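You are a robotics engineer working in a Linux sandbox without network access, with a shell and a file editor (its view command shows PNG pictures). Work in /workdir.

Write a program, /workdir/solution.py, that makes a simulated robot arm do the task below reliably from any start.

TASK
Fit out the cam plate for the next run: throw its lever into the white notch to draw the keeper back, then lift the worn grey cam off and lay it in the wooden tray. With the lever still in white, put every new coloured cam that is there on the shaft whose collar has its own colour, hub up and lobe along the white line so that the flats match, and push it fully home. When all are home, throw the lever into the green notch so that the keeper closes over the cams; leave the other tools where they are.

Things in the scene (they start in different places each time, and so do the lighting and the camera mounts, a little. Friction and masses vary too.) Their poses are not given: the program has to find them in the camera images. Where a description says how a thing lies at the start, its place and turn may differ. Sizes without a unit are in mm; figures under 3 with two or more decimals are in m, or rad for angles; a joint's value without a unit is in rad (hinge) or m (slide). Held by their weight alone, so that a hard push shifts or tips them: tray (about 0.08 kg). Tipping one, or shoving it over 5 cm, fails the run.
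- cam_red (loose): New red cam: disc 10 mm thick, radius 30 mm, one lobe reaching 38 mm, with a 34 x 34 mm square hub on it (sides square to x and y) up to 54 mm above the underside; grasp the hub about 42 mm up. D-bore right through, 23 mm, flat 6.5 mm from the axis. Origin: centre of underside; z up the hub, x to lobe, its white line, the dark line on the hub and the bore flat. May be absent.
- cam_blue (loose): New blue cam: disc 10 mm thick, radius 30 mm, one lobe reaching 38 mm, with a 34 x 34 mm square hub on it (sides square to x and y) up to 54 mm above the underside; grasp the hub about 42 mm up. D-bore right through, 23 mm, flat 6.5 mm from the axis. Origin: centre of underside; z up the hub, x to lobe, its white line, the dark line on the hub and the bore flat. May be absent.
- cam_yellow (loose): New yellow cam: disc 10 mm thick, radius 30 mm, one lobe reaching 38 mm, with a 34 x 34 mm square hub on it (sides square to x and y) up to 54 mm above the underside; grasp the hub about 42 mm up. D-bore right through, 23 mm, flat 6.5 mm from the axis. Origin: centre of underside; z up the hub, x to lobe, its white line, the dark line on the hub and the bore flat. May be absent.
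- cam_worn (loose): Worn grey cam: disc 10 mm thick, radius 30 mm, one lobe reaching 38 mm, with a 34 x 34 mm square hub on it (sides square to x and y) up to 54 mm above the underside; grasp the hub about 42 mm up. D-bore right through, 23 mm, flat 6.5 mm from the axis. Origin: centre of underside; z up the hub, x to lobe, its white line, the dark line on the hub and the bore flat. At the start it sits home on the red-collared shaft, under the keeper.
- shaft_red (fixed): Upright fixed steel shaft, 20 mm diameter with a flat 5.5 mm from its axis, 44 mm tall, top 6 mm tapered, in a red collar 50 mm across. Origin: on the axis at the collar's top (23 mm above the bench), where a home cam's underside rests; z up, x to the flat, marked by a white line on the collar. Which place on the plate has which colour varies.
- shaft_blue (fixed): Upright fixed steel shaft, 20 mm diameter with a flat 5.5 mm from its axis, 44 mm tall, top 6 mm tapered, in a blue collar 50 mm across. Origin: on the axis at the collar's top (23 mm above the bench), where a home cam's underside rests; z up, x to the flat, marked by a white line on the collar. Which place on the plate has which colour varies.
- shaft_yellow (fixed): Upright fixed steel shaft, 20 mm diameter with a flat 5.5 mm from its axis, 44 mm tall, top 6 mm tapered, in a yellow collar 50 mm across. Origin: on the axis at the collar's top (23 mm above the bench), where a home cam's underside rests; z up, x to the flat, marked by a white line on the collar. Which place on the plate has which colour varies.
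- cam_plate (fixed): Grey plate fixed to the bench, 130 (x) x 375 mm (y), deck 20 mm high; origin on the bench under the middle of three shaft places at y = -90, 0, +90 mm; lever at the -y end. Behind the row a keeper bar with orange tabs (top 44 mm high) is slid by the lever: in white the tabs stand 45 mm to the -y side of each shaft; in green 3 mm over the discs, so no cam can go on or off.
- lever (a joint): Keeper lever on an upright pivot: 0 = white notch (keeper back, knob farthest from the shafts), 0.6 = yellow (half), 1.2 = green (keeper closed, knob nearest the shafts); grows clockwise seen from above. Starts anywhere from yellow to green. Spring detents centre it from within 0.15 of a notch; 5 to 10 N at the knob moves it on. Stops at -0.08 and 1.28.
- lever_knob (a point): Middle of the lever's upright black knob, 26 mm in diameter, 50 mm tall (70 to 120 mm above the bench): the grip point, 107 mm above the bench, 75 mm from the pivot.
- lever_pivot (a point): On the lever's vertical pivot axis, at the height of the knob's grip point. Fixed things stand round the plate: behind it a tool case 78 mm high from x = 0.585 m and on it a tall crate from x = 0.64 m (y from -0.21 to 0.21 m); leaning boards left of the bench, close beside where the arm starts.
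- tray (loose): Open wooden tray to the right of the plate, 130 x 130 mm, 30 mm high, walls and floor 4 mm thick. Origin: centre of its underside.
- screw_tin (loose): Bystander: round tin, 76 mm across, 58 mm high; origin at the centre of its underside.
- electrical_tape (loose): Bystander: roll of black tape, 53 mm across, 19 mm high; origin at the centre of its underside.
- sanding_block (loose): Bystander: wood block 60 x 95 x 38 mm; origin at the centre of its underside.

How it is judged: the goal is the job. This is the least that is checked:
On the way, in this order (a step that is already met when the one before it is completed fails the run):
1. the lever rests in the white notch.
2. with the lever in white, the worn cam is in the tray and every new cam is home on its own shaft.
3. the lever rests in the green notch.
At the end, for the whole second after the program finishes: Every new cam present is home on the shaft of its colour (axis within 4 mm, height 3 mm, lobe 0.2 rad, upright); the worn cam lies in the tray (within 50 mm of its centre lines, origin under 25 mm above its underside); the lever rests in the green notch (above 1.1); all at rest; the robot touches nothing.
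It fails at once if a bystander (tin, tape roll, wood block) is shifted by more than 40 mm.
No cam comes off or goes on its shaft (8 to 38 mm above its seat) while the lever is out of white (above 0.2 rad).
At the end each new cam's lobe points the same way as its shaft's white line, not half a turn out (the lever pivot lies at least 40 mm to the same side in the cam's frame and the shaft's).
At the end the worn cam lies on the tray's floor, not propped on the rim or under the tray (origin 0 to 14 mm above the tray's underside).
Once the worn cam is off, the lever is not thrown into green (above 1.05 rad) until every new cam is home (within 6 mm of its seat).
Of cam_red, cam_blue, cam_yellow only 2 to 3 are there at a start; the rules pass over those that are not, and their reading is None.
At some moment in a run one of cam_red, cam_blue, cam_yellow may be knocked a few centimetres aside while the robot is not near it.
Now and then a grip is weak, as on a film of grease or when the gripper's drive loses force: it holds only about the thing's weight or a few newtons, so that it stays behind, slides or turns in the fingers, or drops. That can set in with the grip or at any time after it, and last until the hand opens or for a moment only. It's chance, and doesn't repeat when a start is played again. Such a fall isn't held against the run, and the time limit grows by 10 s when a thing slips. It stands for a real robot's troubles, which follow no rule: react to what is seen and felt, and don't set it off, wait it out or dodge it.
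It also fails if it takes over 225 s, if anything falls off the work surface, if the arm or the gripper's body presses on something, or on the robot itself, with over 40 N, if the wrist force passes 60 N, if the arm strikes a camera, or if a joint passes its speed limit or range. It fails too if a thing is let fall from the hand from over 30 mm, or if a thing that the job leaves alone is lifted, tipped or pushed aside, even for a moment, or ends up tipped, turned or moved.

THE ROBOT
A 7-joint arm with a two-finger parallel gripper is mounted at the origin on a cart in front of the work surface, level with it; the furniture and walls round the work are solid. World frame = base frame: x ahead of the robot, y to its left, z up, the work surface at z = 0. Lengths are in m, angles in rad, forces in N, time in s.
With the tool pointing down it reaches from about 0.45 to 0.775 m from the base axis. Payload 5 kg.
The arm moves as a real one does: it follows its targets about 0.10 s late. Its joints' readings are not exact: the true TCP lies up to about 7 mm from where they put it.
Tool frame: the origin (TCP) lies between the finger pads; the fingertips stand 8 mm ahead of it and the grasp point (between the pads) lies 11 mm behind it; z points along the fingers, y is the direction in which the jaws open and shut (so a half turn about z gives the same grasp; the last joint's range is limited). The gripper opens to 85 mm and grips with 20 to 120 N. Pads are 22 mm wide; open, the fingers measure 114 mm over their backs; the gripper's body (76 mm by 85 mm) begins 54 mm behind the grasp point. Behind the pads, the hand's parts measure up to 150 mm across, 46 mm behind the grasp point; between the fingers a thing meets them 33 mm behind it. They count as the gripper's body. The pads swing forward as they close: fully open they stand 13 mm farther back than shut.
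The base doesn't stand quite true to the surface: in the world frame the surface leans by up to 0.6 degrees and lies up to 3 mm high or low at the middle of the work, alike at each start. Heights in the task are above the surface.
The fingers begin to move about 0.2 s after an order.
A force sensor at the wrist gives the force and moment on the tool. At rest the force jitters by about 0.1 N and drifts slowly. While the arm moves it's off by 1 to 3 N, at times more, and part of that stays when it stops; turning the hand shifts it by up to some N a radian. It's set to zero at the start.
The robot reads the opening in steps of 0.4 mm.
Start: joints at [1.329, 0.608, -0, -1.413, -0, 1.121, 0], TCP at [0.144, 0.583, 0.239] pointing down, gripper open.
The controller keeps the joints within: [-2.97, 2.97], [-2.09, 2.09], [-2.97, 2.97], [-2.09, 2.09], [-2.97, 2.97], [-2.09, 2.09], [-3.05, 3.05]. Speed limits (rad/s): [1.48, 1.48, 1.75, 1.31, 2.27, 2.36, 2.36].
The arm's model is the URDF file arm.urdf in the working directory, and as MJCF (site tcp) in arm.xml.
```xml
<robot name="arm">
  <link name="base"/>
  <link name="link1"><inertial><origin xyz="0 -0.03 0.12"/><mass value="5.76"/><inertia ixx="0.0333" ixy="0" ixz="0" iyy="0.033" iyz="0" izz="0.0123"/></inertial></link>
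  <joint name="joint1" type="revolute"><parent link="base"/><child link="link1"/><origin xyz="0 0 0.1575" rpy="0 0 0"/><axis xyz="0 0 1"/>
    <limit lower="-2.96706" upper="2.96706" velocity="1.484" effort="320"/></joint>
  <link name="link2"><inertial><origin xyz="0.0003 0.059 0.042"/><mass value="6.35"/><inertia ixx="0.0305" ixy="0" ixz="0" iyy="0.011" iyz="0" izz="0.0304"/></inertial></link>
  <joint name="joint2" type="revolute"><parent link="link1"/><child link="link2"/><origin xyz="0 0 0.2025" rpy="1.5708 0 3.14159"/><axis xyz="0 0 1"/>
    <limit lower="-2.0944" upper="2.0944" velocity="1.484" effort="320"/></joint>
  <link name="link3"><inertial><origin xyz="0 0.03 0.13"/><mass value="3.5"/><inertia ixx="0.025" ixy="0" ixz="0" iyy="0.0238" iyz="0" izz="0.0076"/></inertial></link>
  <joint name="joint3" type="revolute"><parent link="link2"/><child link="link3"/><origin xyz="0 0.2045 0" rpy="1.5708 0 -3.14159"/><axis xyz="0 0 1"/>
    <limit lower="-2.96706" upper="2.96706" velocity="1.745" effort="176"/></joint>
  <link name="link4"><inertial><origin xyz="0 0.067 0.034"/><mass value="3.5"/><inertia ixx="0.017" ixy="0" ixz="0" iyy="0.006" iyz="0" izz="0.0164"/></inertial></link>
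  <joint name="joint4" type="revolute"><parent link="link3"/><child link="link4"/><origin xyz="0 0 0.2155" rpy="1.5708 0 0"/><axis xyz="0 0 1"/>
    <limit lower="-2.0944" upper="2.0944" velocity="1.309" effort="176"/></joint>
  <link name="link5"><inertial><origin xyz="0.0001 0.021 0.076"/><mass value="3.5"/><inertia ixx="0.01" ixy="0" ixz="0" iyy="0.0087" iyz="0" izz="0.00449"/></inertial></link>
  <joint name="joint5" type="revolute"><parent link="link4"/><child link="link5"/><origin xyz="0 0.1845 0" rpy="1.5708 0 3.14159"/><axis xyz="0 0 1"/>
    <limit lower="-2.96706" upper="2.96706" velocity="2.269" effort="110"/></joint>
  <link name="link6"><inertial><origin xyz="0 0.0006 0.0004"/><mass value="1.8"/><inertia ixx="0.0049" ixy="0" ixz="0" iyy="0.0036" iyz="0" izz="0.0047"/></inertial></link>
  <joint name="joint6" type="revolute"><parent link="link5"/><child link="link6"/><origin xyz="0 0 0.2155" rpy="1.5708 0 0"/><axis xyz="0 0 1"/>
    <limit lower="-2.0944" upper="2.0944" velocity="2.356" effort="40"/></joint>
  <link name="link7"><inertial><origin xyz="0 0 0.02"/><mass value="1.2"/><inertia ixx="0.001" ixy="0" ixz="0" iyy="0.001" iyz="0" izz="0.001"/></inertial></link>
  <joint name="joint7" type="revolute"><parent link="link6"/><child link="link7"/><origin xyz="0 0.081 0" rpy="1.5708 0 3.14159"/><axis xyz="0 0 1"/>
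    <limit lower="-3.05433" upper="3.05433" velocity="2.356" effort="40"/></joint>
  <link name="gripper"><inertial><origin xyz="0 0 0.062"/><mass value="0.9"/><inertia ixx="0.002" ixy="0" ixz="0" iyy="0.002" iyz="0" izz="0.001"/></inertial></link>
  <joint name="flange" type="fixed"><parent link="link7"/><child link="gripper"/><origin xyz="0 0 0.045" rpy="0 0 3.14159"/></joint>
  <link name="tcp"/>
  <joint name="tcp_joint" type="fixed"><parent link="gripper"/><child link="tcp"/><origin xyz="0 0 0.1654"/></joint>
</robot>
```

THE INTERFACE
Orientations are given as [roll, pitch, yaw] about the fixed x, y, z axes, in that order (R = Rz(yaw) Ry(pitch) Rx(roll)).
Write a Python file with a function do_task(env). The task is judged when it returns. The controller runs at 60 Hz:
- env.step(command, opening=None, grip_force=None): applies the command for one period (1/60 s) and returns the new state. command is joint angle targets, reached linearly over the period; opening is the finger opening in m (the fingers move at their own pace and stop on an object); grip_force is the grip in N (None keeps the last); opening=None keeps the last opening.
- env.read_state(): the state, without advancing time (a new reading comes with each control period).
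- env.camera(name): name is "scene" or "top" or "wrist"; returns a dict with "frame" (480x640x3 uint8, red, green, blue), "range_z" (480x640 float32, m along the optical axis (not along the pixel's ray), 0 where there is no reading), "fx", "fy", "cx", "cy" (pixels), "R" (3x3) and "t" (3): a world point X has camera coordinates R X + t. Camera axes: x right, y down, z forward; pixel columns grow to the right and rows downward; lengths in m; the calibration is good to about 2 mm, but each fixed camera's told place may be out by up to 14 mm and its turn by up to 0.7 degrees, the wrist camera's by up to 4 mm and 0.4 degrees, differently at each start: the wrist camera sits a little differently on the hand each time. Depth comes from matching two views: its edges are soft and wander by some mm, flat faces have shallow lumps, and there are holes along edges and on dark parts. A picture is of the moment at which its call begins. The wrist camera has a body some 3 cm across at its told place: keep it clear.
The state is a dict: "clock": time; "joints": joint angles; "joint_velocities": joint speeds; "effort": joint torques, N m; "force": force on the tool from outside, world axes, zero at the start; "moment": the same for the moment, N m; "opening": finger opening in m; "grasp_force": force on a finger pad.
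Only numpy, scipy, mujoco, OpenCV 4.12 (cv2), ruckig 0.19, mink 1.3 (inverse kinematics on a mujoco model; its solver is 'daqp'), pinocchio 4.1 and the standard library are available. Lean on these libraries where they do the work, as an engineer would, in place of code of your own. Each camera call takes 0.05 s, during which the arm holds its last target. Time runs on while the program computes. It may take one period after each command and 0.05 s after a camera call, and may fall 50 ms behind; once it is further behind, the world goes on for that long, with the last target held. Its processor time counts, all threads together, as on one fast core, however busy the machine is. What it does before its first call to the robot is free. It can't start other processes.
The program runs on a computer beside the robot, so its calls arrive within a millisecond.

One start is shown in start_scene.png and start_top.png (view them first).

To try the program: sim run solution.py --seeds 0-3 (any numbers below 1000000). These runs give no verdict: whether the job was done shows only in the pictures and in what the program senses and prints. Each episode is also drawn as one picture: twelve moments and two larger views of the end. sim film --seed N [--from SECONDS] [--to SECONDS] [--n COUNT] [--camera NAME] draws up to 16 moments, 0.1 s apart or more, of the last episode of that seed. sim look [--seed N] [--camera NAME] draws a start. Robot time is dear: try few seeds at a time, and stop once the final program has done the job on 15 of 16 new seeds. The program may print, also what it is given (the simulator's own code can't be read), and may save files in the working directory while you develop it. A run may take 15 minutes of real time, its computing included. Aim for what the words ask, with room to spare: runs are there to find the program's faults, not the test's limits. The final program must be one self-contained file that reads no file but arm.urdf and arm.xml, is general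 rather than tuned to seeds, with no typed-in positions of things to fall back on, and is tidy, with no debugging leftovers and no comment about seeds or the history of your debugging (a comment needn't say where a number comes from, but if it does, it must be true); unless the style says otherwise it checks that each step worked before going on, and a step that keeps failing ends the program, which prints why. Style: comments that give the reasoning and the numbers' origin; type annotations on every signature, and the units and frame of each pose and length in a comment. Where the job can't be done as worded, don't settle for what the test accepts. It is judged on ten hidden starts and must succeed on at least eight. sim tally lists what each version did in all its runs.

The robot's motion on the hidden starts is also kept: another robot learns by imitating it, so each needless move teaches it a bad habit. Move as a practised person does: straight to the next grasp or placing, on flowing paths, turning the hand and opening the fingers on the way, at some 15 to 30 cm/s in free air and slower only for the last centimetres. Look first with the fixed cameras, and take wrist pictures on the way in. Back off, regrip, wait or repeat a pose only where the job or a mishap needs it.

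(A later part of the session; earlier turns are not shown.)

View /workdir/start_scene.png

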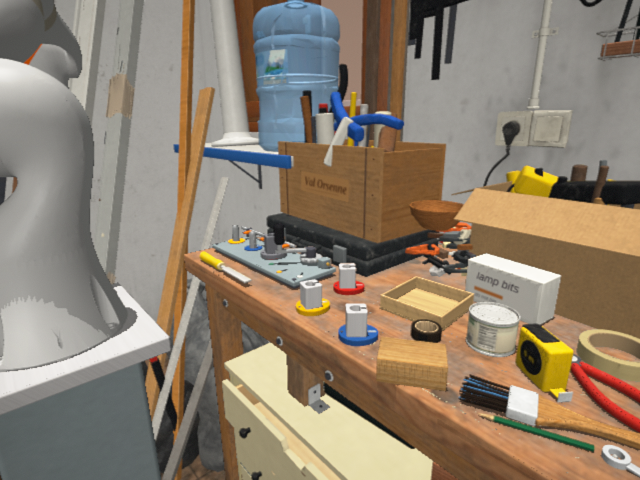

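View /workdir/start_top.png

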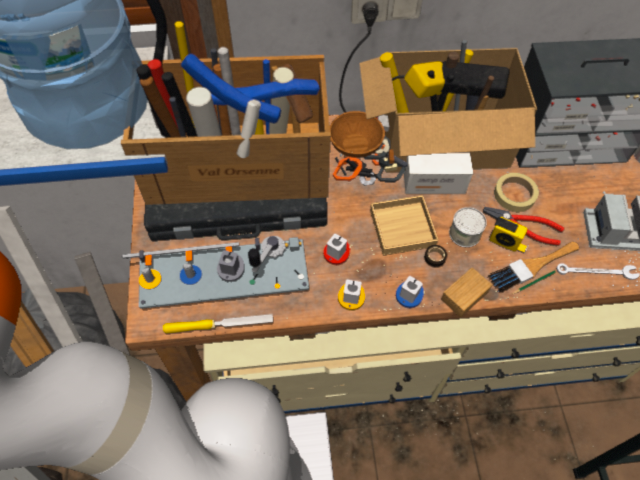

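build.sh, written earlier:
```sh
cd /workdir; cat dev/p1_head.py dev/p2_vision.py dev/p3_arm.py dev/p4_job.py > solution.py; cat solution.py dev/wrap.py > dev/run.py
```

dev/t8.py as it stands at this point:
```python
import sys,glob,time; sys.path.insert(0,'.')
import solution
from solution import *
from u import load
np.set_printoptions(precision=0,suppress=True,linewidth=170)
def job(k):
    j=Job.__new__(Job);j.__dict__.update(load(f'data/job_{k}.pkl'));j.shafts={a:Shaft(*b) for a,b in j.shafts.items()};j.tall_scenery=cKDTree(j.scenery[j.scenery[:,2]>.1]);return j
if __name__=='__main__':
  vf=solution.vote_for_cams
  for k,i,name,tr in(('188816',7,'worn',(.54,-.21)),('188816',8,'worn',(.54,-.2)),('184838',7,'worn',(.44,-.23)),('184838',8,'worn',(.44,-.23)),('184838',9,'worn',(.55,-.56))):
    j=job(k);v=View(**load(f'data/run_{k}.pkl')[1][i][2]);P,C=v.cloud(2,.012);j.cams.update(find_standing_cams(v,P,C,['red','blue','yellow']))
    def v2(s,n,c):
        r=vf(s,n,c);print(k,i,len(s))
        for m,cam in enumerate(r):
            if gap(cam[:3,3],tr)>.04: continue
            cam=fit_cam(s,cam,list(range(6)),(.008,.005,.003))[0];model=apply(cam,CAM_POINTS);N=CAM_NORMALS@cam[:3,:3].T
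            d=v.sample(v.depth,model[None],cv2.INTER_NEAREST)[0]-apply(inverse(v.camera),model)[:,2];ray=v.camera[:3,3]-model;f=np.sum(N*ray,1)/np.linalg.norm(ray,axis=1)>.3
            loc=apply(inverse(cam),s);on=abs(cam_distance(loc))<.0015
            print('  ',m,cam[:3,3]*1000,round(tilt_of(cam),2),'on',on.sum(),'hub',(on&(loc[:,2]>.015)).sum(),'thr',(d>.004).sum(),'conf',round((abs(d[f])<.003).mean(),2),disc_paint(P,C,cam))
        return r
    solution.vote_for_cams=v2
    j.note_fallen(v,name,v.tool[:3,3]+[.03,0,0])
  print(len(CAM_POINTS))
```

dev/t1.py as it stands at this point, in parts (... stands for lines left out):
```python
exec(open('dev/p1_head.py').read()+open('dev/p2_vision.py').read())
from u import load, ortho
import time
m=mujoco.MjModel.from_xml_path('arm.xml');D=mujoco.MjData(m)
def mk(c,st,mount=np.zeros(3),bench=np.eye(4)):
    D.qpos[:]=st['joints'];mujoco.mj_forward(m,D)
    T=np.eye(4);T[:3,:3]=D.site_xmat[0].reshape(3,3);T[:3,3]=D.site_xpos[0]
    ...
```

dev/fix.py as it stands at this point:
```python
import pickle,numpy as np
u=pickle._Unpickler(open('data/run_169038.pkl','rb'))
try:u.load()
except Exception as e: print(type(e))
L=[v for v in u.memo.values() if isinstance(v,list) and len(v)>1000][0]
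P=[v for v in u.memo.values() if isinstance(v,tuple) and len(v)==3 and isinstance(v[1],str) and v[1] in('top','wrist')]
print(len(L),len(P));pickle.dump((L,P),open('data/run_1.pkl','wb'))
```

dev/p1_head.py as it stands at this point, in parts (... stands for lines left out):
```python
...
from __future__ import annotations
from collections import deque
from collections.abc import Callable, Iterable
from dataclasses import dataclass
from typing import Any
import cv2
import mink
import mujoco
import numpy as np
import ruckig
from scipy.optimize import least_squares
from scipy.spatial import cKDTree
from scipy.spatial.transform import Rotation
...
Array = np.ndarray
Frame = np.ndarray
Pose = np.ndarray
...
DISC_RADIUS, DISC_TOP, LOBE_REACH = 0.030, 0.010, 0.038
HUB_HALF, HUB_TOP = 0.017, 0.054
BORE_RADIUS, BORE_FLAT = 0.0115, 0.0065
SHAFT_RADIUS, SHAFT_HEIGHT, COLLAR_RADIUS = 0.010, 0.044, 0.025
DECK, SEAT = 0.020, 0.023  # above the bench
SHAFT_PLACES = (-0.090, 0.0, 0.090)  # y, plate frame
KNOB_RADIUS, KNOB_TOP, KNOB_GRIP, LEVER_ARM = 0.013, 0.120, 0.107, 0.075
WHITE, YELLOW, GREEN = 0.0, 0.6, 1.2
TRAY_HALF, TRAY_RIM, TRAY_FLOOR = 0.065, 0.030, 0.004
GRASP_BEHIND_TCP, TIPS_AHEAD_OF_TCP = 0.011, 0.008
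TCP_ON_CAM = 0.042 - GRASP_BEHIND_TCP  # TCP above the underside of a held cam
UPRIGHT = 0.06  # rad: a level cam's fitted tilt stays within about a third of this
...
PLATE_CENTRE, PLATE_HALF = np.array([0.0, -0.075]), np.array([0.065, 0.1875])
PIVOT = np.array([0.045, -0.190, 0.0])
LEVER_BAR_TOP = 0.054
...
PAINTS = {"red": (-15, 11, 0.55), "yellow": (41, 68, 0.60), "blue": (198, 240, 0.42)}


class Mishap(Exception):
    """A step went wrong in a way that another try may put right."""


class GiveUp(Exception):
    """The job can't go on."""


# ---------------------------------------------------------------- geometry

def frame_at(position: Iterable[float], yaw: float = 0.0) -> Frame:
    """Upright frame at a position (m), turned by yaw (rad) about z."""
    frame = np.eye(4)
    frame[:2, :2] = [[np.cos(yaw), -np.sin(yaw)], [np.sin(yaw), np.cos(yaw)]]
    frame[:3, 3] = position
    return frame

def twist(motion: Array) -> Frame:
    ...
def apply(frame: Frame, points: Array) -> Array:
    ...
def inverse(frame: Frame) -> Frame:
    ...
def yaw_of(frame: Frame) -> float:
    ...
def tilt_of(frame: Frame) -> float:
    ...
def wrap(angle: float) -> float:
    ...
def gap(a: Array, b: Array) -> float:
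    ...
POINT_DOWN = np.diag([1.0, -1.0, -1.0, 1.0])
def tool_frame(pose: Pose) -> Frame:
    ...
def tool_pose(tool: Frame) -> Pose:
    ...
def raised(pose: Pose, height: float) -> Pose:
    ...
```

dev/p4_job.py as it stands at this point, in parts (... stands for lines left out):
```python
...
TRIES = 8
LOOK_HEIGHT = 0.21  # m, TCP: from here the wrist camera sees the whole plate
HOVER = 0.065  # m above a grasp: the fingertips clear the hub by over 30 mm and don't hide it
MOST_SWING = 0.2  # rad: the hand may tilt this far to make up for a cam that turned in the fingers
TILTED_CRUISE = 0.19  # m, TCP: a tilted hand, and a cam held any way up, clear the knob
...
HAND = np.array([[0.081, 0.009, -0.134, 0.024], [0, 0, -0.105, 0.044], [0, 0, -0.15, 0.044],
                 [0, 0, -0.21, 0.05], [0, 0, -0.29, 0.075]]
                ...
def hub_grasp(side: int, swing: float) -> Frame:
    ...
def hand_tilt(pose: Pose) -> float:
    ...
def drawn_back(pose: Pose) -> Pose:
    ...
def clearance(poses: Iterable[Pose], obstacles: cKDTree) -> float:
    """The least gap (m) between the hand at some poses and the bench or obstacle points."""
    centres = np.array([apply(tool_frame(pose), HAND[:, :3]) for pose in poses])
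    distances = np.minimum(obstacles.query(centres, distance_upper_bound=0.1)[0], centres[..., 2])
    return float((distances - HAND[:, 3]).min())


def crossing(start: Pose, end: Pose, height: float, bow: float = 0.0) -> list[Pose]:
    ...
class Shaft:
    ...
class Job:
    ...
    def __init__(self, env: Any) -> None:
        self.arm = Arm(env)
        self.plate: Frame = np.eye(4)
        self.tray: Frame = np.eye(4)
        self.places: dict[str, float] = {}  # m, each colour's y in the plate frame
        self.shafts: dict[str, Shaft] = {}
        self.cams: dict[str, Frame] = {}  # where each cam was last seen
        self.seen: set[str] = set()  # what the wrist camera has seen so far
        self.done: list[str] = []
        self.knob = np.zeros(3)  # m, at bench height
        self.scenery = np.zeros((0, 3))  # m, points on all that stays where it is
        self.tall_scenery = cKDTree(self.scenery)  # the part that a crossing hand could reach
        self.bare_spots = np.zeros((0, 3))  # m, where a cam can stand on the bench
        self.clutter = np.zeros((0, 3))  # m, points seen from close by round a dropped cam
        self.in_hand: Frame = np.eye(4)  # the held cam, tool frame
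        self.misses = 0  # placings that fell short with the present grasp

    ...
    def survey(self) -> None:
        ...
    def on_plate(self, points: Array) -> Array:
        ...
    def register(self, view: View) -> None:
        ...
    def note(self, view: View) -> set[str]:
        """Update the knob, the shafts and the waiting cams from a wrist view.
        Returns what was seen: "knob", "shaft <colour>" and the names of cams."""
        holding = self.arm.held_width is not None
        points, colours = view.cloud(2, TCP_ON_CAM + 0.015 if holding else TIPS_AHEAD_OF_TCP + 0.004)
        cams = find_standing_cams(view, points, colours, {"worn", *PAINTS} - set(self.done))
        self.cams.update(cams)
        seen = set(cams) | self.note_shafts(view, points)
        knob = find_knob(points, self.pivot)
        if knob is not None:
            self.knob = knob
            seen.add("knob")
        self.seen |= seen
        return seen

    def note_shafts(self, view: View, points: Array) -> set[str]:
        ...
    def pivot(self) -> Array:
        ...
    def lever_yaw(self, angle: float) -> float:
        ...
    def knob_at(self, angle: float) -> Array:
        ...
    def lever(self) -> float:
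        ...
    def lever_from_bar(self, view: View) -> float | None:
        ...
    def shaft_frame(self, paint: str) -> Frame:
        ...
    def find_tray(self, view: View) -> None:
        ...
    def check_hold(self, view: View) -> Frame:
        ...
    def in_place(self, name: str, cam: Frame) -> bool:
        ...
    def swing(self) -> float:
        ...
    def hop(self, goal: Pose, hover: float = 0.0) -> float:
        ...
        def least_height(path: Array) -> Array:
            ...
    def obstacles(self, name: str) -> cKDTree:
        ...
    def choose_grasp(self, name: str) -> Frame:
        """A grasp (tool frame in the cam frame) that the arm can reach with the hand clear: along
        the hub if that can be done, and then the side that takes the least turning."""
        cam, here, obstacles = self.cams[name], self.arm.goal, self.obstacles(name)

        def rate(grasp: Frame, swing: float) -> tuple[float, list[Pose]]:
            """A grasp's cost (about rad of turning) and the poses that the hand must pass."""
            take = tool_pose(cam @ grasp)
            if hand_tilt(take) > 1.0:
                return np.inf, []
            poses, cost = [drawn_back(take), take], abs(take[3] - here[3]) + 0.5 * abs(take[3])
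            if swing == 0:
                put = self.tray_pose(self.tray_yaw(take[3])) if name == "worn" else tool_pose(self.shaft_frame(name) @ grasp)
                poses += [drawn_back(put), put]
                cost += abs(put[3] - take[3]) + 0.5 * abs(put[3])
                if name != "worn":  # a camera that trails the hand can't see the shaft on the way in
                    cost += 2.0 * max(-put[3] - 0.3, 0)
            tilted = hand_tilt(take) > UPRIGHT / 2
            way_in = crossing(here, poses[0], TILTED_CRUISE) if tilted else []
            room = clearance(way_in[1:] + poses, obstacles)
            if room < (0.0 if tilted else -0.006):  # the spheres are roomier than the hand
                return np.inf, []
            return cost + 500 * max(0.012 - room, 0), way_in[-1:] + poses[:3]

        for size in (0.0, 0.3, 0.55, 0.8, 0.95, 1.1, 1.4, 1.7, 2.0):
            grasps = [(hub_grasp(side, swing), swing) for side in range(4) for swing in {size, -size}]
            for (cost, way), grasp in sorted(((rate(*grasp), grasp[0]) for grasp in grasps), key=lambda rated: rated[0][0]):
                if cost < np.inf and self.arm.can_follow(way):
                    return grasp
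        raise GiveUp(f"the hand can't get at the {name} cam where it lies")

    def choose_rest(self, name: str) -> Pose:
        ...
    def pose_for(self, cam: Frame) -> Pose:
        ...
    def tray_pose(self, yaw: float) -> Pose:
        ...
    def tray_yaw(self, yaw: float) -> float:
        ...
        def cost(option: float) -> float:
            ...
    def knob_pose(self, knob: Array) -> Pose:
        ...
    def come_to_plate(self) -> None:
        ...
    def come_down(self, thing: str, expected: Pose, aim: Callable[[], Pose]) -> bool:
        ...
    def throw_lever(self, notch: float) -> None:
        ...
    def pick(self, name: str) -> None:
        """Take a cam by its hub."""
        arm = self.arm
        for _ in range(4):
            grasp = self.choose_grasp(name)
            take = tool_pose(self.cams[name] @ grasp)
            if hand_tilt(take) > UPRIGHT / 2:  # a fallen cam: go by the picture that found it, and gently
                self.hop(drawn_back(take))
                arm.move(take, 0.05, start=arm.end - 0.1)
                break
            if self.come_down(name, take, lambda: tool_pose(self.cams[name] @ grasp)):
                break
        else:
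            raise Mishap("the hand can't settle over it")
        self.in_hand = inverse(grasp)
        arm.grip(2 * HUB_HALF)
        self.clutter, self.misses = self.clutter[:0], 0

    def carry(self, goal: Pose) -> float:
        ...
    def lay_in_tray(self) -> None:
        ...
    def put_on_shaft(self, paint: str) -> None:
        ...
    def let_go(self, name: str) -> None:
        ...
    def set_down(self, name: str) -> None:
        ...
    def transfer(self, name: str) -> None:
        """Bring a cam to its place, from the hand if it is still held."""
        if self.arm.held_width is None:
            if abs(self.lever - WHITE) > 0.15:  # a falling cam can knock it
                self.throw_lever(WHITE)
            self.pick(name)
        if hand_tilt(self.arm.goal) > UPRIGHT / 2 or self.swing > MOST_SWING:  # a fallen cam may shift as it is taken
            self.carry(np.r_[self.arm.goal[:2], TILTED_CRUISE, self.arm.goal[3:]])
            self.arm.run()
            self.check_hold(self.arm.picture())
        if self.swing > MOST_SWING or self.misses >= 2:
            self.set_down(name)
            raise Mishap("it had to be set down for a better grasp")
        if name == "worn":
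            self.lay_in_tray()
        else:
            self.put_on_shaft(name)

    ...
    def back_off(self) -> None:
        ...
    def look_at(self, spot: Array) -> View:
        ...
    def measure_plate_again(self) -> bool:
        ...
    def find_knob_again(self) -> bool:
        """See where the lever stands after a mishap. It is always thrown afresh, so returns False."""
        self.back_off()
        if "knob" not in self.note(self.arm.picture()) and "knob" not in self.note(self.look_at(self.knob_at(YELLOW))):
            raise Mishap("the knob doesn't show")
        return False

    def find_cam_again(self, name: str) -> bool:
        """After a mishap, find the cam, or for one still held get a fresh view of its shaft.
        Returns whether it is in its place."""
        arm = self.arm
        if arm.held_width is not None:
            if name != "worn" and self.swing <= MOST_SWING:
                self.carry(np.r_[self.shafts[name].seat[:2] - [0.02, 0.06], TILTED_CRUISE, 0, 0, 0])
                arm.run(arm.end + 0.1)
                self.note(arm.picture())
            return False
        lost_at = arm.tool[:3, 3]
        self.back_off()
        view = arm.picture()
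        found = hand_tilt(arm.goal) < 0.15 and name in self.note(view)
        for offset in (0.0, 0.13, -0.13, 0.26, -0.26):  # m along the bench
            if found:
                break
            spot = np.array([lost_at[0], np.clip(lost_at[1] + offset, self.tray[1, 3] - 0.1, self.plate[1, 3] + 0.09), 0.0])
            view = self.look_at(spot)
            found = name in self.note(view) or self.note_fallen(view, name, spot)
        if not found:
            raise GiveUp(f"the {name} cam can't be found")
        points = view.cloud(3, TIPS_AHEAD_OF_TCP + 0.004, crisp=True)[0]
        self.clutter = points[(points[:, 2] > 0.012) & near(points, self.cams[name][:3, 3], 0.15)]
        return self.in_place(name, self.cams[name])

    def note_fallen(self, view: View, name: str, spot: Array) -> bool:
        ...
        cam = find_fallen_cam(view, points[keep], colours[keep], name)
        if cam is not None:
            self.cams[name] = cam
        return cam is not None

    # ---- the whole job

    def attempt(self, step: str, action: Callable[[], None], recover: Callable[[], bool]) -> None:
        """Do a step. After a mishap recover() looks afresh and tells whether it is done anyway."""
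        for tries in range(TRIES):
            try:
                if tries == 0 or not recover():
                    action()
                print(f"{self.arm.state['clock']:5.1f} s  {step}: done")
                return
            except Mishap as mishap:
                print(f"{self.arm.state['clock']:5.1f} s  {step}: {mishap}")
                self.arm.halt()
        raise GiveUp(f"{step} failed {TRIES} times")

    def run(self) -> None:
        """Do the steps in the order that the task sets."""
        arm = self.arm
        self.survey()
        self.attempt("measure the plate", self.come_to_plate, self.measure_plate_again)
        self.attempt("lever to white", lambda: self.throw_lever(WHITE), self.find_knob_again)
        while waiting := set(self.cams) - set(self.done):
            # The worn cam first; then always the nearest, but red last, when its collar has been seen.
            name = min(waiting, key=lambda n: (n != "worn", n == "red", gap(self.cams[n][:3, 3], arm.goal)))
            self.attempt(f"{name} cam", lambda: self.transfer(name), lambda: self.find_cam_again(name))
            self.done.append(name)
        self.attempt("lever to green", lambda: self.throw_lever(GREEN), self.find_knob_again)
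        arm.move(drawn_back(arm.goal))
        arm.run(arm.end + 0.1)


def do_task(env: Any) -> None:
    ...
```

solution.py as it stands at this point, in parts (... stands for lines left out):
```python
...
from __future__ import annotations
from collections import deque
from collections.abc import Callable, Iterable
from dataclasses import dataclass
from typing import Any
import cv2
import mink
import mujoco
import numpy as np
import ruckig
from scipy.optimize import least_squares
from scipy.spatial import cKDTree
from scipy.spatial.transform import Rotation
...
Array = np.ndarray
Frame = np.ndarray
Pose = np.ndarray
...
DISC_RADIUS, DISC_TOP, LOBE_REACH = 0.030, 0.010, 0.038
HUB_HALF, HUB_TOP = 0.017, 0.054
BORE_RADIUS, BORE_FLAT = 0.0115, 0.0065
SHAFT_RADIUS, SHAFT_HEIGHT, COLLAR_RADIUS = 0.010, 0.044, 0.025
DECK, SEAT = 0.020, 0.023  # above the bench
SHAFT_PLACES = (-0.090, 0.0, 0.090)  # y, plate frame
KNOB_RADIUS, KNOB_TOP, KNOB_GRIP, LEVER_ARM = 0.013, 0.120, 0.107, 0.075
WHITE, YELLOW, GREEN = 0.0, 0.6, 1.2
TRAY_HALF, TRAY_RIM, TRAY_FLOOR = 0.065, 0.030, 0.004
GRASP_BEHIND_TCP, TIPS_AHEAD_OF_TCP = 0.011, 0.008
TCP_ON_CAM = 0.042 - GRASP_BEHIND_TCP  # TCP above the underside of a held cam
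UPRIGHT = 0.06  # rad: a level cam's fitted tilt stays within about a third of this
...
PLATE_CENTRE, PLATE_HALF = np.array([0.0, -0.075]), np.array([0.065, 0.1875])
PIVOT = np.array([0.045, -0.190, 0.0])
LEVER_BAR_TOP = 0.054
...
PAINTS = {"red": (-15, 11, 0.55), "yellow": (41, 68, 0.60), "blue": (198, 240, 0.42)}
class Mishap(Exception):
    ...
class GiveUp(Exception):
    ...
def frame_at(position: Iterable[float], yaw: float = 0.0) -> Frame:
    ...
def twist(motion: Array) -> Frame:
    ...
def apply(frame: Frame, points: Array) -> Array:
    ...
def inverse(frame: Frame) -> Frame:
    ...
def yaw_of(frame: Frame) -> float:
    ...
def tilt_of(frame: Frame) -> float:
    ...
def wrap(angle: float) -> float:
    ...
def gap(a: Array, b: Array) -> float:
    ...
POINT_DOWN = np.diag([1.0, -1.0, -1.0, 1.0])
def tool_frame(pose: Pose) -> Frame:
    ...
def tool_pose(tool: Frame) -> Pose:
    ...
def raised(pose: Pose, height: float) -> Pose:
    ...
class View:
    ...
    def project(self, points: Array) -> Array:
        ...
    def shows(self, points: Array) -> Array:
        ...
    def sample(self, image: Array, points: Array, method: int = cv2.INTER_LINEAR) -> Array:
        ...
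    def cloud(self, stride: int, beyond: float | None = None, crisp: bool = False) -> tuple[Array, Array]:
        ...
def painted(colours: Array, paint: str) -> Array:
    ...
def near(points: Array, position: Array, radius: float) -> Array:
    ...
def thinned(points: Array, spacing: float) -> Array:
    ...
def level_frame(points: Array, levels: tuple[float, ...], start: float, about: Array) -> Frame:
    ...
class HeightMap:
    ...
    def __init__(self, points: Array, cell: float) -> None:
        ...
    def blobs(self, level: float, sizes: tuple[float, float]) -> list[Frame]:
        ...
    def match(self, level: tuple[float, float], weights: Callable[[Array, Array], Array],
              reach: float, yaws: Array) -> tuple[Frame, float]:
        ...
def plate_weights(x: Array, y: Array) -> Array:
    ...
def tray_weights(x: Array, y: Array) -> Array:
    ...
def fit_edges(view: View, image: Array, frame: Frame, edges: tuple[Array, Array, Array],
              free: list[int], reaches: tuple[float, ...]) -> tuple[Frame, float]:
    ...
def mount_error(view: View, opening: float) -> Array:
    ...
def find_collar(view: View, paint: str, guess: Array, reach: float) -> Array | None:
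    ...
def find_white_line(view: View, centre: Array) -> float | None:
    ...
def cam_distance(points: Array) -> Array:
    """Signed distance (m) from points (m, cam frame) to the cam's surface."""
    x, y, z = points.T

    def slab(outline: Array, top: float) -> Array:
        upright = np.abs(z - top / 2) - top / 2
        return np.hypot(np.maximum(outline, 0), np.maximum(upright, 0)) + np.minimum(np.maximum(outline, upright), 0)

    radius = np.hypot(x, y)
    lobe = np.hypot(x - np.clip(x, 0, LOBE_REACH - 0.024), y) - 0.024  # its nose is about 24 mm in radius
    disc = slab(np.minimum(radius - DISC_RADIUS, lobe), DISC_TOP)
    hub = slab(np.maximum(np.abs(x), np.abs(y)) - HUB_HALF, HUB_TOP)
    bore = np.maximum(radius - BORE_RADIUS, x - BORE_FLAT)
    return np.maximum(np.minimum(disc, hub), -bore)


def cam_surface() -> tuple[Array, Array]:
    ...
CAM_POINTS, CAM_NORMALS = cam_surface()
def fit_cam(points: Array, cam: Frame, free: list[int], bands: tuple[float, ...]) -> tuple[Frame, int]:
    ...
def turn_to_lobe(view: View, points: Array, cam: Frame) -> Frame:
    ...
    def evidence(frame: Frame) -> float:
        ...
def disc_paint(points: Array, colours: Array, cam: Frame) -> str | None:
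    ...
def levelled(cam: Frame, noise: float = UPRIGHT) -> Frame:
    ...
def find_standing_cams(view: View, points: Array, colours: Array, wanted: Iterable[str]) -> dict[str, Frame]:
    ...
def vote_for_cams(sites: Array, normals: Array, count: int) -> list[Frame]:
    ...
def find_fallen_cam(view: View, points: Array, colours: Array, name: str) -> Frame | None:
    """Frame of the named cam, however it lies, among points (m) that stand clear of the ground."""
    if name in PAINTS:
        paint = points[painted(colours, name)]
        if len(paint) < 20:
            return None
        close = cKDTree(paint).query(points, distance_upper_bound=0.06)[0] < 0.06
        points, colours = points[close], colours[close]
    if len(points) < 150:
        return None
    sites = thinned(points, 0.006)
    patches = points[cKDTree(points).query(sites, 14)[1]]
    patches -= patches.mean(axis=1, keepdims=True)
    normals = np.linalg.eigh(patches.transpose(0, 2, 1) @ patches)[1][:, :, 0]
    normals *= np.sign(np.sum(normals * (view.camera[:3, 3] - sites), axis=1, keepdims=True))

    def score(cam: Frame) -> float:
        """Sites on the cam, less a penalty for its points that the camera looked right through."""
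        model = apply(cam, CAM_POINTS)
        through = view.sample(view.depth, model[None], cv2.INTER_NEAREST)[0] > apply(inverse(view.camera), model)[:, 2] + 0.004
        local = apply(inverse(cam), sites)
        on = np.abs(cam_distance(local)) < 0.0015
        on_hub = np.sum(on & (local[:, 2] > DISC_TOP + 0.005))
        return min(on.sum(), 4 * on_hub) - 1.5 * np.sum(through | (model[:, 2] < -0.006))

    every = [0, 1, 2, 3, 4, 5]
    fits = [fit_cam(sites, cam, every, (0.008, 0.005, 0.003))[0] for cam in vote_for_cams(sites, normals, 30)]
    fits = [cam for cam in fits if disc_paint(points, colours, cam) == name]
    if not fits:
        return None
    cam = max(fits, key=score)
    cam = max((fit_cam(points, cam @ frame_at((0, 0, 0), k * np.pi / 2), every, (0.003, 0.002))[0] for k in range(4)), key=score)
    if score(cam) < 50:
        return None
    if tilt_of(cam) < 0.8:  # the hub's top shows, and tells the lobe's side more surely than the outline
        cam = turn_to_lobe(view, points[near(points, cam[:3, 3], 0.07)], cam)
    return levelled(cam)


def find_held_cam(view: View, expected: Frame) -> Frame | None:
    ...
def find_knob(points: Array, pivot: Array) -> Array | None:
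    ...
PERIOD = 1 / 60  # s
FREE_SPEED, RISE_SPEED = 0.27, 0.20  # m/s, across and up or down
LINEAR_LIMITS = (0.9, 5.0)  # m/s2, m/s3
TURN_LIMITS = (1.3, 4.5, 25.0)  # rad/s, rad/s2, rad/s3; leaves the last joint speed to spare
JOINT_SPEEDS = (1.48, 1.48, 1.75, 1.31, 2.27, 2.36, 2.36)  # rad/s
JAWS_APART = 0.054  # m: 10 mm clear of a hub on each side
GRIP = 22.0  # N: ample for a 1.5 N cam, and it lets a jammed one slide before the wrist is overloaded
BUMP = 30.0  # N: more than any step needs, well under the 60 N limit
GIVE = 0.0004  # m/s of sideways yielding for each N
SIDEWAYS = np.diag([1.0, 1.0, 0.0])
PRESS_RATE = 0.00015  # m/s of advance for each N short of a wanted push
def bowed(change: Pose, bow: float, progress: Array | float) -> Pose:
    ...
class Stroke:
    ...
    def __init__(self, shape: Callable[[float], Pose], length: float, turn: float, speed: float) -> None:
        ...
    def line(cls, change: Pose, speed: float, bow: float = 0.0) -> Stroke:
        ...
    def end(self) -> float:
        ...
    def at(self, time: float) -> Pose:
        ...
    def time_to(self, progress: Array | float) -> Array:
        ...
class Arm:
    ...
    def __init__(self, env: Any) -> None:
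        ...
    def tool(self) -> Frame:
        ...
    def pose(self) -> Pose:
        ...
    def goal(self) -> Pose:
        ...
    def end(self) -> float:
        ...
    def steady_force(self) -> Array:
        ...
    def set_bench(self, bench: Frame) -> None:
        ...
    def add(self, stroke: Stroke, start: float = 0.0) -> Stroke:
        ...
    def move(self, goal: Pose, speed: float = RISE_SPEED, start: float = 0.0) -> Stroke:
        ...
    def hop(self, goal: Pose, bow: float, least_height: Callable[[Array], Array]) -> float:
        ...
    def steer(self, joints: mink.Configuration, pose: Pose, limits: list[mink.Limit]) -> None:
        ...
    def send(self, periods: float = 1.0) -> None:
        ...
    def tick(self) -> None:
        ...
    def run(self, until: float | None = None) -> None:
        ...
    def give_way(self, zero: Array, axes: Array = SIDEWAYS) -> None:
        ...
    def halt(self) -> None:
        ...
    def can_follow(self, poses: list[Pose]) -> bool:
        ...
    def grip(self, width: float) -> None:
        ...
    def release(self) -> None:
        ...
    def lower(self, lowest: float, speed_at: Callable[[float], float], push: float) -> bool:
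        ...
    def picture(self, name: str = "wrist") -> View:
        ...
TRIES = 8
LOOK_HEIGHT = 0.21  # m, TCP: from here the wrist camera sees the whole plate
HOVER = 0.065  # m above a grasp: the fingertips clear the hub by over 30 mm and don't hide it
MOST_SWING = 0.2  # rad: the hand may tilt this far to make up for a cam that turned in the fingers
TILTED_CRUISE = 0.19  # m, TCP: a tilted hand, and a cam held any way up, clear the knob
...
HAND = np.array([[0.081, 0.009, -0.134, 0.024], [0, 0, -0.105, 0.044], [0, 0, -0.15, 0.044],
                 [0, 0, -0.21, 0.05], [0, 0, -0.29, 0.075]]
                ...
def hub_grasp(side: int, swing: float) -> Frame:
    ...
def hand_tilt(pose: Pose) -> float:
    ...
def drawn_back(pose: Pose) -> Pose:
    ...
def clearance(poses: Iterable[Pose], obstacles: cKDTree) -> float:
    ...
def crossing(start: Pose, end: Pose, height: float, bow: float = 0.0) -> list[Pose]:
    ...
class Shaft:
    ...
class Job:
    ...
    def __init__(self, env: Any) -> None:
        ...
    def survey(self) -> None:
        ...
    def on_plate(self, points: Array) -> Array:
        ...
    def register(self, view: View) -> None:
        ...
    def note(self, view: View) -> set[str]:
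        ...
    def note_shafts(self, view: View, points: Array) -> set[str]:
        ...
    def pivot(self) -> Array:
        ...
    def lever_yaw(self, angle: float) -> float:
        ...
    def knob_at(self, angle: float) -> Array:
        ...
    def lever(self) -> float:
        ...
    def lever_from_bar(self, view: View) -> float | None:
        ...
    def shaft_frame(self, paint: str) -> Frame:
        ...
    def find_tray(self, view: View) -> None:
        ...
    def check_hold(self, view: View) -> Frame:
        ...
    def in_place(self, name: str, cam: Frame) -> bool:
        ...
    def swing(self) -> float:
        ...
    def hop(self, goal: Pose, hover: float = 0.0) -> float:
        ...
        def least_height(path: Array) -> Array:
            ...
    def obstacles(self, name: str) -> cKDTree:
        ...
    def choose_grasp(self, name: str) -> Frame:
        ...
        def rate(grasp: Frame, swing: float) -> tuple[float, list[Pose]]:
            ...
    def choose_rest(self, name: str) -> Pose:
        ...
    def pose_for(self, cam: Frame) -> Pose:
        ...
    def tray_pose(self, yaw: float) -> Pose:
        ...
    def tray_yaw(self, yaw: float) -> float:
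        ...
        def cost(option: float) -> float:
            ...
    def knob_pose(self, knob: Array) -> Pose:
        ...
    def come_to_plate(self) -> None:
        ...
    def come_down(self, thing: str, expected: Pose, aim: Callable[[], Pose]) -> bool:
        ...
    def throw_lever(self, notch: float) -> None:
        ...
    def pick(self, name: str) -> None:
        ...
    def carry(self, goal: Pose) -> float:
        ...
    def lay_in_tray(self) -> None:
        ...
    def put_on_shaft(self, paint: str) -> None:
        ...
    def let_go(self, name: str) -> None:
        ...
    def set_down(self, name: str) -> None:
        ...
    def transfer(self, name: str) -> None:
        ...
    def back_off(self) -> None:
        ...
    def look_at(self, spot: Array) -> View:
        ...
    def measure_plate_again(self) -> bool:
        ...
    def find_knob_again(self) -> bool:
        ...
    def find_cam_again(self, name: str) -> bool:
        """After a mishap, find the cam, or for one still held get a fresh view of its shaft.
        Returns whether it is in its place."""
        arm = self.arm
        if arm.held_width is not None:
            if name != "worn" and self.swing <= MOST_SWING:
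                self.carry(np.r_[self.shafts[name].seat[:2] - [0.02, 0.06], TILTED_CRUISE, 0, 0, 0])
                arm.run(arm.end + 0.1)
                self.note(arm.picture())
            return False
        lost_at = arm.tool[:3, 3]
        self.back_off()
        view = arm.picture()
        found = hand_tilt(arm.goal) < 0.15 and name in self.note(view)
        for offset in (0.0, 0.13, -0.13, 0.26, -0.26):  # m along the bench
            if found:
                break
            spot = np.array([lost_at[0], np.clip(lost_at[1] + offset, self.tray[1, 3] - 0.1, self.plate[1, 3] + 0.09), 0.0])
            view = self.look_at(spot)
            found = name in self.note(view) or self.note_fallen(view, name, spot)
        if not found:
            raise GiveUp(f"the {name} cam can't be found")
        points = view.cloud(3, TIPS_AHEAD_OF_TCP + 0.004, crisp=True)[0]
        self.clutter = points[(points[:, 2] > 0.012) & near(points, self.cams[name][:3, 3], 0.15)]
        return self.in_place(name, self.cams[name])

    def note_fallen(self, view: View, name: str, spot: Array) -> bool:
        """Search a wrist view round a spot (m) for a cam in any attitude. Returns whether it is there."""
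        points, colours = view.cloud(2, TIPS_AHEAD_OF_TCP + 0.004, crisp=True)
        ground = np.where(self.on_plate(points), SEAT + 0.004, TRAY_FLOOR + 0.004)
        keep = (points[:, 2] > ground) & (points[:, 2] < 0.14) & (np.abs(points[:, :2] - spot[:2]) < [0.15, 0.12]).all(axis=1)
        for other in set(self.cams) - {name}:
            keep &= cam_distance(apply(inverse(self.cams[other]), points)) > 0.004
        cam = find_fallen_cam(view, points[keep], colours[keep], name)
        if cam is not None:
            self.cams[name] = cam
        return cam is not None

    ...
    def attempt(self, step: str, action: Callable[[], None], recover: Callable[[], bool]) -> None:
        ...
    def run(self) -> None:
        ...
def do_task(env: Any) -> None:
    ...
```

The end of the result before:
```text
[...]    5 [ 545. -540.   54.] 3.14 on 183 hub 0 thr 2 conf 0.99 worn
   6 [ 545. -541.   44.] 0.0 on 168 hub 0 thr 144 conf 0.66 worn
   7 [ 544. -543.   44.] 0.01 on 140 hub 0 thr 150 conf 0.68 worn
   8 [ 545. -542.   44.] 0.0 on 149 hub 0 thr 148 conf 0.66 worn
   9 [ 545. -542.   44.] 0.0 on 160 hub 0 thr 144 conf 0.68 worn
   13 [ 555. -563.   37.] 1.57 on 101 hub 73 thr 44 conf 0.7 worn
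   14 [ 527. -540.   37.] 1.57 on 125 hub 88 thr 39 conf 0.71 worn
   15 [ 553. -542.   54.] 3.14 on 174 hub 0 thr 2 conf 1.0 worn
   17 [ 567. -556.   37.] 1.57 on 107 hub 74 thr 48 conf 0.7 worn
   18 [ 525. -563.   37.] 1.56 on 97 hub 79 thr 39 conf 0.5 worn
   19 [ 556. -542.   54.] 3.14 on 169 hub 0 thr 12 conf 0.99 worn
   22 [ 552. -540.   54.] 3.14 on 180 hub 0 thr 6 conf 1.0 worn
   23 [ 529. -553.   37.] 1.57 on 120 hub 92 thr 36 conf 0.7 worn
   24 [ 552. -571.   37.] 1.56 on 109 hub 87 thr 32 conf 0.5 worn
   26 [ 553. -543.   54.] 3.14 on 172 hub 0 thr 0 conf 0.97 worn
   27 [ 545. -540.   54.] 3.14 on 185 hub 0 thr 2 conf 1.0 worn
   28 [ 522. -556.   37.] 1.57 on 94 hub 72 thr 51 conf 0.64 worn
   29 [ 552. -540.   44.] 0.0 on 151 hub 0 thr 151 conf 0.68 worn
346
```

```bash
cd /workdir; cat > dev/t9.py <<'E'
exec(open('dev/t8.py').read().split("if __name__")[0])
for k,i,n in(('169038',26,'red'),('184838',7,'yellow'),('169038',10,'blue')):
  v=View(**load(f'data/run_{k}.pkl')[1][i][2]);P,C=v.cloud(2,.012);cam=find_standing_cams(v,P,C,[n])[n]
  a=np.radians(np.arange(-90,91,15))[:,None];r=np.linspace(.024,.045,211)[None]
  for z in(0.0,.01):
    m=painted(v.sample(v.rgb,apply(cam,np.dstack([r*np.cos(a),r*np.sin(a),0*a*r+z]))),n);print(n,z,[round(float(r[0][np.nonzero(x)[0].max()]*1000),1) if x.any() else 0 for x in m])
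print((1000/np.hypot(np.cos(a)/.038,np.sin(a)/.03)).ravel().round(1).tolist())
E
python dev/t9.py
```

```text
red 0.0 [31.2, 30.5, 31.4, 33.2, 35.6, 37.2, 37.9, 36.7, 34.5, 32.1, 30.7, 30.2, 30.5]
red 0.01 [30.5, 30.5, 31.7, 34.0, 36.7, 38.8, 39.6, 37.9, 35.0, 32.2, 30.1, 29.2, 29.1]
yellow 0.0 [29.9, 29.9, 30.5, 32.4, 34.7, 36.6, 37.6, 37.3, 36.1, 34.1, 32.5, 31.9, 32.0]
yellow 0.01 [30.6, 30.9, 31.6, 33.6, 35.9, 37.4, 38.0, 37.0, 35.2, 32.6, 30.6, 29.9, 29.7]
blue 0.0 [30.7, 30.4, 31.4, 33.2, 35.5, 37.2, 37.6, 36.5, 34.3, 31.9, 30.6, 30.2, 30.7]
blue 0.01 [30.2, 30.2, 31.6, 34.0, 37.1, 39.0, 39.4, 37.9, 34.7, 32.0, 30.1, 29.3, 29.0]
[30.0, 30.4, 31.5, 33.3, 35.4, 37.3, 38.0, 37.3, 35.4, 33.3, 31.5, 30.4, 30.0]
```

```bash
cd /workdir; python - <<'E'
def sub(s,a,b):
    assert a in s, a
    return s.replace(a,b)
s=open('dev/p2_vision.py').read()
s=sub(s,'''    lobe = np.hypot(x - np.clip(x, 0, LOBE_REACH - 0.024), y) - 0.024  # its nose is about 24 mm in radius
    disc = slab(np.minimum(radius - DISC_RADIUS, lobe), DISC_TOP)
''','''    lobe = (LOBE_REACH - DISC_RADIUS) * (np.maximum(x, 0) / (radius + 1e-9)) ** 3  # as outlined in wrist pictures
    disc = slab(radius - DISC_RADIUS - lobe, DISC_TOP)
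''')
a=s.index("    def score(cam: Frame)");b=s.index("    if tilt_of(cam) < 0.8:")
s=s[:a]+'''    nearest = cv2.erode(np.where(view.depth > 0, view.depth, 9).astype(np.float32), np.ones((3, 3)))  # forgives the outline

    def score(cam: Frame) -> float:
        """Sites on the cam (which must include some on the hub), less those inside or just round it,
        as on a bigger thing, and less the cam's points that the camera looked right through."""
        model = apply(cam, CAM_POINTS)
        beyond = view.sample(nearest, model[None], cv2.INTER_NEAREST)[0] - apply(inverse(view.camera), model)[:, 2]
        local = apply(inverse(cam), sites)
        distance = cam_distance(local)
        on = np.abs(distance) < 0.0015
        on_hub = np.sum(on & (local[:, 2] > DISC_TOP + 0.005))
        astray = np.sum((np.abs(distance) > 0.003) & (distance < 0.010))
        return min(on.sum(), 5 * on_hub) - astray - np.sum((beyond > 0.004) & (beyond < 5) | (model[:, 2] < -0.006))

    every = [0, 1, 2, 3, 4, 5]
    fits = [fit_cam(sites, cam, every, (0.008, 0.004))[0] for cam in vote_for_cams(sites, normals, 30)]
    fits = sorted((cam for cam in fits if disc_paint(points, colours, cam) == name), key=score)[-4:]
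    fits = [fit_cam(points, cam @ frame_at((0, 0, 0), k * np.pi / 2), every, (0.006, 0.004, 0.003, 0.002))[0]
            for cam in fits for k in range(4)]
    cam = max(fits, key=score, default=None)
    if cam is None or score(cam) < 35:
        return None
'''+s[b:]
open('dev/p2_vision.py','w').write(s)
s=open('dev/p4_job.py').read()
s=sub(s,"< [0.15, 0.12])","< [0.15, 0.19])")
s=sub(s,"for offset in (0.0, 0.13, -0.13, 0.26, -0.26):","for offset in (0.0, 0.15, -0.15, 0.3, -0.3):")
open('dev/p4_job.py','w').write(s)
E
sh dev/build.sh; cat > dev/t9.py <<'E'
import sys,types
src=open('solution.py').read().replace("    if cam is None or score(cam) < 35:","    print('score',cam is not None and (score(cam),cam[:3,3]*1000,round(tilt_of(cam),2),round(yaw_of(cam),2)),len(sites),end=' ')\n    if cam is None or score(cam) < 35:")
m=types.ModuleType('solution');sys.modules['solution']=m;exec(src,m.__dict__)
exec(open('dev/t8.py').read().split("if __name__")[0])
for k,i,name in(('188816',7,'worn'),('188816',8,'worn'),('184838',7,'worn'),('184838',8,'worn'),('184838',9,'worn'),('169038',20,'red'),('169038',21,'red'),('169038',22,'red'),('169038',21,'worn'),('169038',25,'red'),('169038',17,'yellow'),('169038',21,'yellow'),('184838',9,'red')):
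    j=job(k);v=View(**load(f'data/run_{k}.pkl')[1][i][2]);P,C=v.cloud(2,.012);j.cams.update(find_standing_cams(v,P,C,['red','blue','yellow']))
    t=time.time();print(k,i,name,j.note_fallen(v,name,v.tool[:3,3]+[.03,0,0]),round(time.time()-t,2))
for i in (9,11):
    j=job('169038');v=View(**load(f'data/run_1.pkl')[1][i][2]);P,C=v.cloud(2,.012);j.cams=find_standing_cams(v,P,C,['red','blue','yellow'])
    print(j.note_fallen(v,'worn',v.tool[:3,3]+[.03,0,0]))
E
python dev/t9.py | sed 's/array//g;s/np.int64//g'
```

```text
score ((51), ([ 534., -217.,   29.]), 1.85, -2.24) 757 188816 7 worn True 1.27
score ((164), ([ 544., -201.,   30.]), 1.84, -2.59) 1121 188816 8 worn True 1.62
score ((80), ([ 441., -225.,   29.]), 1.84, -1.01) 1052 184838 7 worn True 1.58
score ((78), ([ 442., -225.,   30.]), 1.85, -0.96) 1005 184838 8 worn True 1.45
score ((-48), ([ 544., -543.,   55.]), 3.13, -0.0) 1069 184838 9 worn False 1.48
score ((7), ([ 444., -228.,   31.]), 1.86, -0.02) 143 169038 20 red False 0.66
169038 21 red False 0.01
score ((153), ([ 442., -229.,   30.]), 1.84, -0.04) 166 169038 22 red True 0.68
score ((-64), ([508., -68.,  42.]), 2.19, 2.52) 718 169038 21 worn False 1.31
score ((45), ([ 399., -308.,   -1.]), 0.01, -0.53) 80 169038 25 red True 0.59
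score ((-119), ([505., -90.,  39.]), 1.67, -0.77) 86 169038 17 yellow False 0.41
score ((-289), ([352., 117.,  10.]), 0.31, 1.19) 615 169038 21 yellow False 1.0
184838 9 red False 0.02
score ((152), ([ 542., -125.,   31.]), 0.61, 0.01) 1056 True
score ((132), ([ 415., -341.,   30.]), 1.84, -2.56) 405 True
```

```bash
cd /workdir; python - <<'E'
def sub(s,a,b):
    assert a in s, a
    return s.replace(a,b)
s=open('dev/p2_vision.py').read()
s=sub(s,"score(cam) < 35","score(cam) < 25")
open('dev/p2_vision.py','w').write(s)
s=open('dev/p1_head.py').read()
s=sub(s,'''    """The job can't go on."""
''','''    """The job can't go on."""


class HemmedIn(GiveUp):
    """A cam can't be grasped where it lies; it may be once the others have gone."""
''')
open('dev/p1_head.py','w').write(s)
s=open('dev/p4_job.py').read()
s=sub(s,'''raise GiveUp(f"the hand can't get at''','''raise HemmedIn(f"the hand can't get at''')
s=sub(s,"centres[..., 2])\n","centres[..., 2] - 0.004)\n")
s=sub(s,'''            if room < (0.0 if tilted else -0.006):  # the spheres''','''            if room < (-0.003 if tilted else -0.006):  # the spheres''')
s=sub(s,'''recover: Callable[[], bool]) -> None:
        """Do a step. After a mishap recover() looks afresh and tells whether it is done anyway."""
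        for tries in range(TRIES):
            try:
                if tries == 0 or not recover():''','''recover: Callable[[], bool], resumed: bool = False) -> None:
        """Do a step. After a mishap, or if the step is resumed, recover() first looks afresh and
        tells whether it is done anyway."""
        for tries in range(TRIES):
            try:
                if (tries == 0 and not resumed) or not recover():''')
a=s.index("        while waiting :=");b=s.index('        self.attempt("lever to green"')
s=s[:a]+'''        put_off: dict[str, int] = {}  # for each hemmed-in cam, how many were done at the time
        while waiting := set(self.cams) - set(self.done):
            # The worn cam first; then always the nearest, but red last, when its collar has been seen.
            name = min(waiting, key=lambda n: (put_off.get(n, -1), n != "worn", n == "red", gap(self.cams[n][:3, 3], arm.goal)))
            try:
                self.attempt(f"{name} cam", lambda: self.transfer(name), lambda: self.find_cam_again(name), name in put_off)
                self.done.append(name)
            except HemmedIn as reason:
                put_off[name] = len(self.done)
                if all(put_off.get(other) == len(self.done) for other in waiting):
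                    raise
                print(f"{arm.state['clock']:5.1f} s  {reason}; taking the others first")
'''+s[b:]
s=sub(s,'''    def find_cam_again(self, name: str) -> bool:''','''    def find_cam_again(self, name: str) -> bool:''')
s=sub(s,'''        lost_at = arm.tool[:3, 3]
''','''        lost_at = self.cams[name][:3, 3]
''')
s=sub(s,'''                print(f"{self.arm.state['clock']:5.1f} s  {step}: {mishap}")
                self.arm.halt()
''','''                print(f"{self.arm.state['clock']:5.1f} s  {step}: {mishap}")
                self.arm.halt()
''')
s=sub(s,'''        if self.arm.held_width is None:
            if abs(self.lever - WHITE) > 0.15:  # a falling cam can knock it
                self.throw_lever(WHITE)
            self.pick(name)
''','''        if self.arm.held_width is None:
            if abs(self.lever - WHITE) > 0.15:  # a falling cam can knock it
                self.throw_lever(WHITE)
            self.pick(name)
''')
s=sub(s,'''        lost_at = self.cams[name][:3, 3]
''','''        lost_at = arm.tool[:3, 3] if name == self.carried else self.cams[name][:3, 3]
        self.carried = None
''')
s=sub(s,"        self.clutter, self.misses = self.clutter[:0], 0\n","        self.carried, self.clutter, self.misses = name, self.clutter[:0], 0\n")
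s=sub(s,"        self.in_hand: Frame = np.eye(4)  # the held cam, tool frame\n","        self.carried: str | None = None  # the cam last taken, until it has been seen again\n        self.in_hand: Frame = np.eye(4)  # the held cam, tool frame\n")
s=sub(s,"        if knob is not None:\n","        if knob is not None and abs(gap(knob, self.pivot) - LEVER_ARM) < 0.005:\n")
s=sub(s,"        seen = set(cams) | self.note_shafts","        seen = set(cams) | self.note_shafts")
open('dev/p4_job.py','w').write(s)
E
sh dev/build.sh; cat > dev/mc.py <<'E'
exec(open('dev/t8.py').read().split("if __name__")[0])
import collections
np.set_printoptions(precision=2)
class E:
    def read_state(s): return {'joints':np.array([-.5,.5,0,-1.6,0,1.04,-.5]),'force':np.zeros(3)}
def goto(arm,pose):
    last=arm.pose
    for s in np.linspace(0,1,40).tolist()+[1]*3: arm.steer(arm.ordered,last+s*(pose-last),arm.limits[:1])
    arm.base=pose.copy()
def trial(k,name,cam,others,clutter=None):
    j=job(k);j.cams=dict(others);j.cams[name]=cam;j.clutter=np.zeros((0,3)) if clutter is None else clutter;j.knob=j.knob_at(0)
    for n in range(3):
        j.arm=Arm(E());goto(j.arm,np.array([min(max(j.cams[name][0,3]-.03,.4),.49),j.cams[name][1,3],.21,0,0,0]))
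        try: g=j.choose_grasp(name)
        except GiveUp: return f'nograsp{n}'
        take=tool_pose(j.cams[name]@g);goto(j.arm,np.r_[take[:2],.19,take[3:]]);j.in_hand=inverse(g);j.clutter=j.clutter[:0]
        if j.swing<.2: return f'direct{n}'
        try: r=j.choose_rest(name)
        except GiveUp: return f'norest{n}'
        j.cams[name]=tool_frame(r)@j.in_hand
        if tilt_of(j.cams[name])<.05: return f'ok{n}'
    return 'loop'
if __name__=='__main__':
  for k,i in(('188816',7),('188816',8),('184838',7)):
    j=job(k);v=View(**load(f'data/run_{k}.pkl')[1][i][2]);P,C=v.cloud(2,.012);j.cams.update(find_standing_cams(v,P,C,['red','blue','yellow']));j.note_fallen(v,'worn',v.tool[:3,3]+[.03,0,0])
    P=v.cloud(3,.012,True)[0];P=P[(P[:,2]>.012)&near(P,j.cams['worn'][:3,3],.15)];P2=P
    for n in j.cams:
        if n!='worn': P2=P2[cam_distance(apply(inverse(j.cams[n]),P2))>.006]
    print(k,i,trial(k,'worn',j.cams['worn'],j.cams,P),trial(k,'worn',j.cams['worn'],{},P2),[trial(k,n,j.cams[n],j.cams,P) for n in j.cams if n!='worn'])
  rng=np.random.default_rng(0)
  for k in('188816','169038'):
    for crowd in(0,1):
      res=collections.Counter();bad=[]
      oth={'blue':frame_at((.41,-.22,0)),'yellow':frame_at((.42,-.33,0)),'red':frame_at((.52,-.26,0))} if crowd else {}
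      j=job(k)
      for t in range(70):
        cam=frame_at((rng.uniform(.4,.56),rng.uniform(-.34,-.19),.03),rng.uniform(-3.14,3.14))@twist(np.array([0,0,0,0,1.85,0]))@frame_at((0,0,0),rng.choice([1.57,3.14,-1.57]))
        B=apply(cam,CAM_POINTS)
        if cKDTree(np.vstack([j.scenery]+[apply(c,CAM_POINTS) for c in oth.values()])).query(B)[0].min()<.004: continue
        r=trial(k,'worn',cam,oth);res[r]+=1
        if r[:2]!='ok': bad.append((r,cam[:2,3].round(2).tolist(),round(np.arctan2(cam[1,2],cam[0,2]),1)))
      print(k,crowd,dict(res),bad[:12])
E
python dev/mc.py | sed 's/np.float64//g'
```

```text
188816 7 nograsp0 nograsp0 ['direct0', 'direct0', 'direct0']
188816 8 nograsp0 nograsp0 ['direct0', 'direct0', 'direct0']
184838 7 nograsp0 ok0 ['direct0', 'direct0']
188816 0 {'loop': 26, 'ok1': 15, 'nograsp0': 4, 'ok0': 11} [('loop', [0.53, -0.2], (0.7)), ('loop', [0.52, -0.26], (2.7)), ('loop', [0.42, -0.24], (0.9)), ('nograsp0', [0.46, -0.19], (3.0)), ('loop', [0.51, -0.24], (1.2)), ('loop', [0.42, -0.23], (0.2)), ('loop', [0.45, -0.27], (2.4)), ('loop', [0.49, -0.3], (1.1)), ('loop', [0.48, -0.28], (0.8)), ('loop', [0.48, -0.26], (1.8)), ('loop', [0.47, -0.23], (1.3)), ('loop', [0.42, -0.23], (2.7))]
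188816 1 {'norest0': 2} [('norest0', [0.51, -0.21], (1.6)), ('norest0', [0.51, -0.2], (2.0))]
169038 0 {'ok1': 16, 'ok0': 15, 'loop': 16} [('loop', [0.48, -0.22], (1.0)), ('loop', [0.44, -0.23], (0.4)), ('loop', [0.44, -0.24], (0.4)), ('loop', [0.44, -0.3], (2.7)), ('loop', [0.46, -0.25], (1.0)), ('loop', [0.41, -0.29], (2.7)), ('loop', [0.51, -0.24], (1.2)), ('loop', [0.46, -0.2], (1.6)), ('loop', [0.44, -0.23], (0.2)), ('loop', [0.47, -0.31], (1.6)), ('loop', [0.45, -0.28], (3.0)), ('loop', [0.52, -0.21], (2.5))]
169038 1 {'ok2': 1, 'nograsp0': 1, 'ok0': 1} [('nograsp0', [0.45, -0.25], (-0.9))]
```

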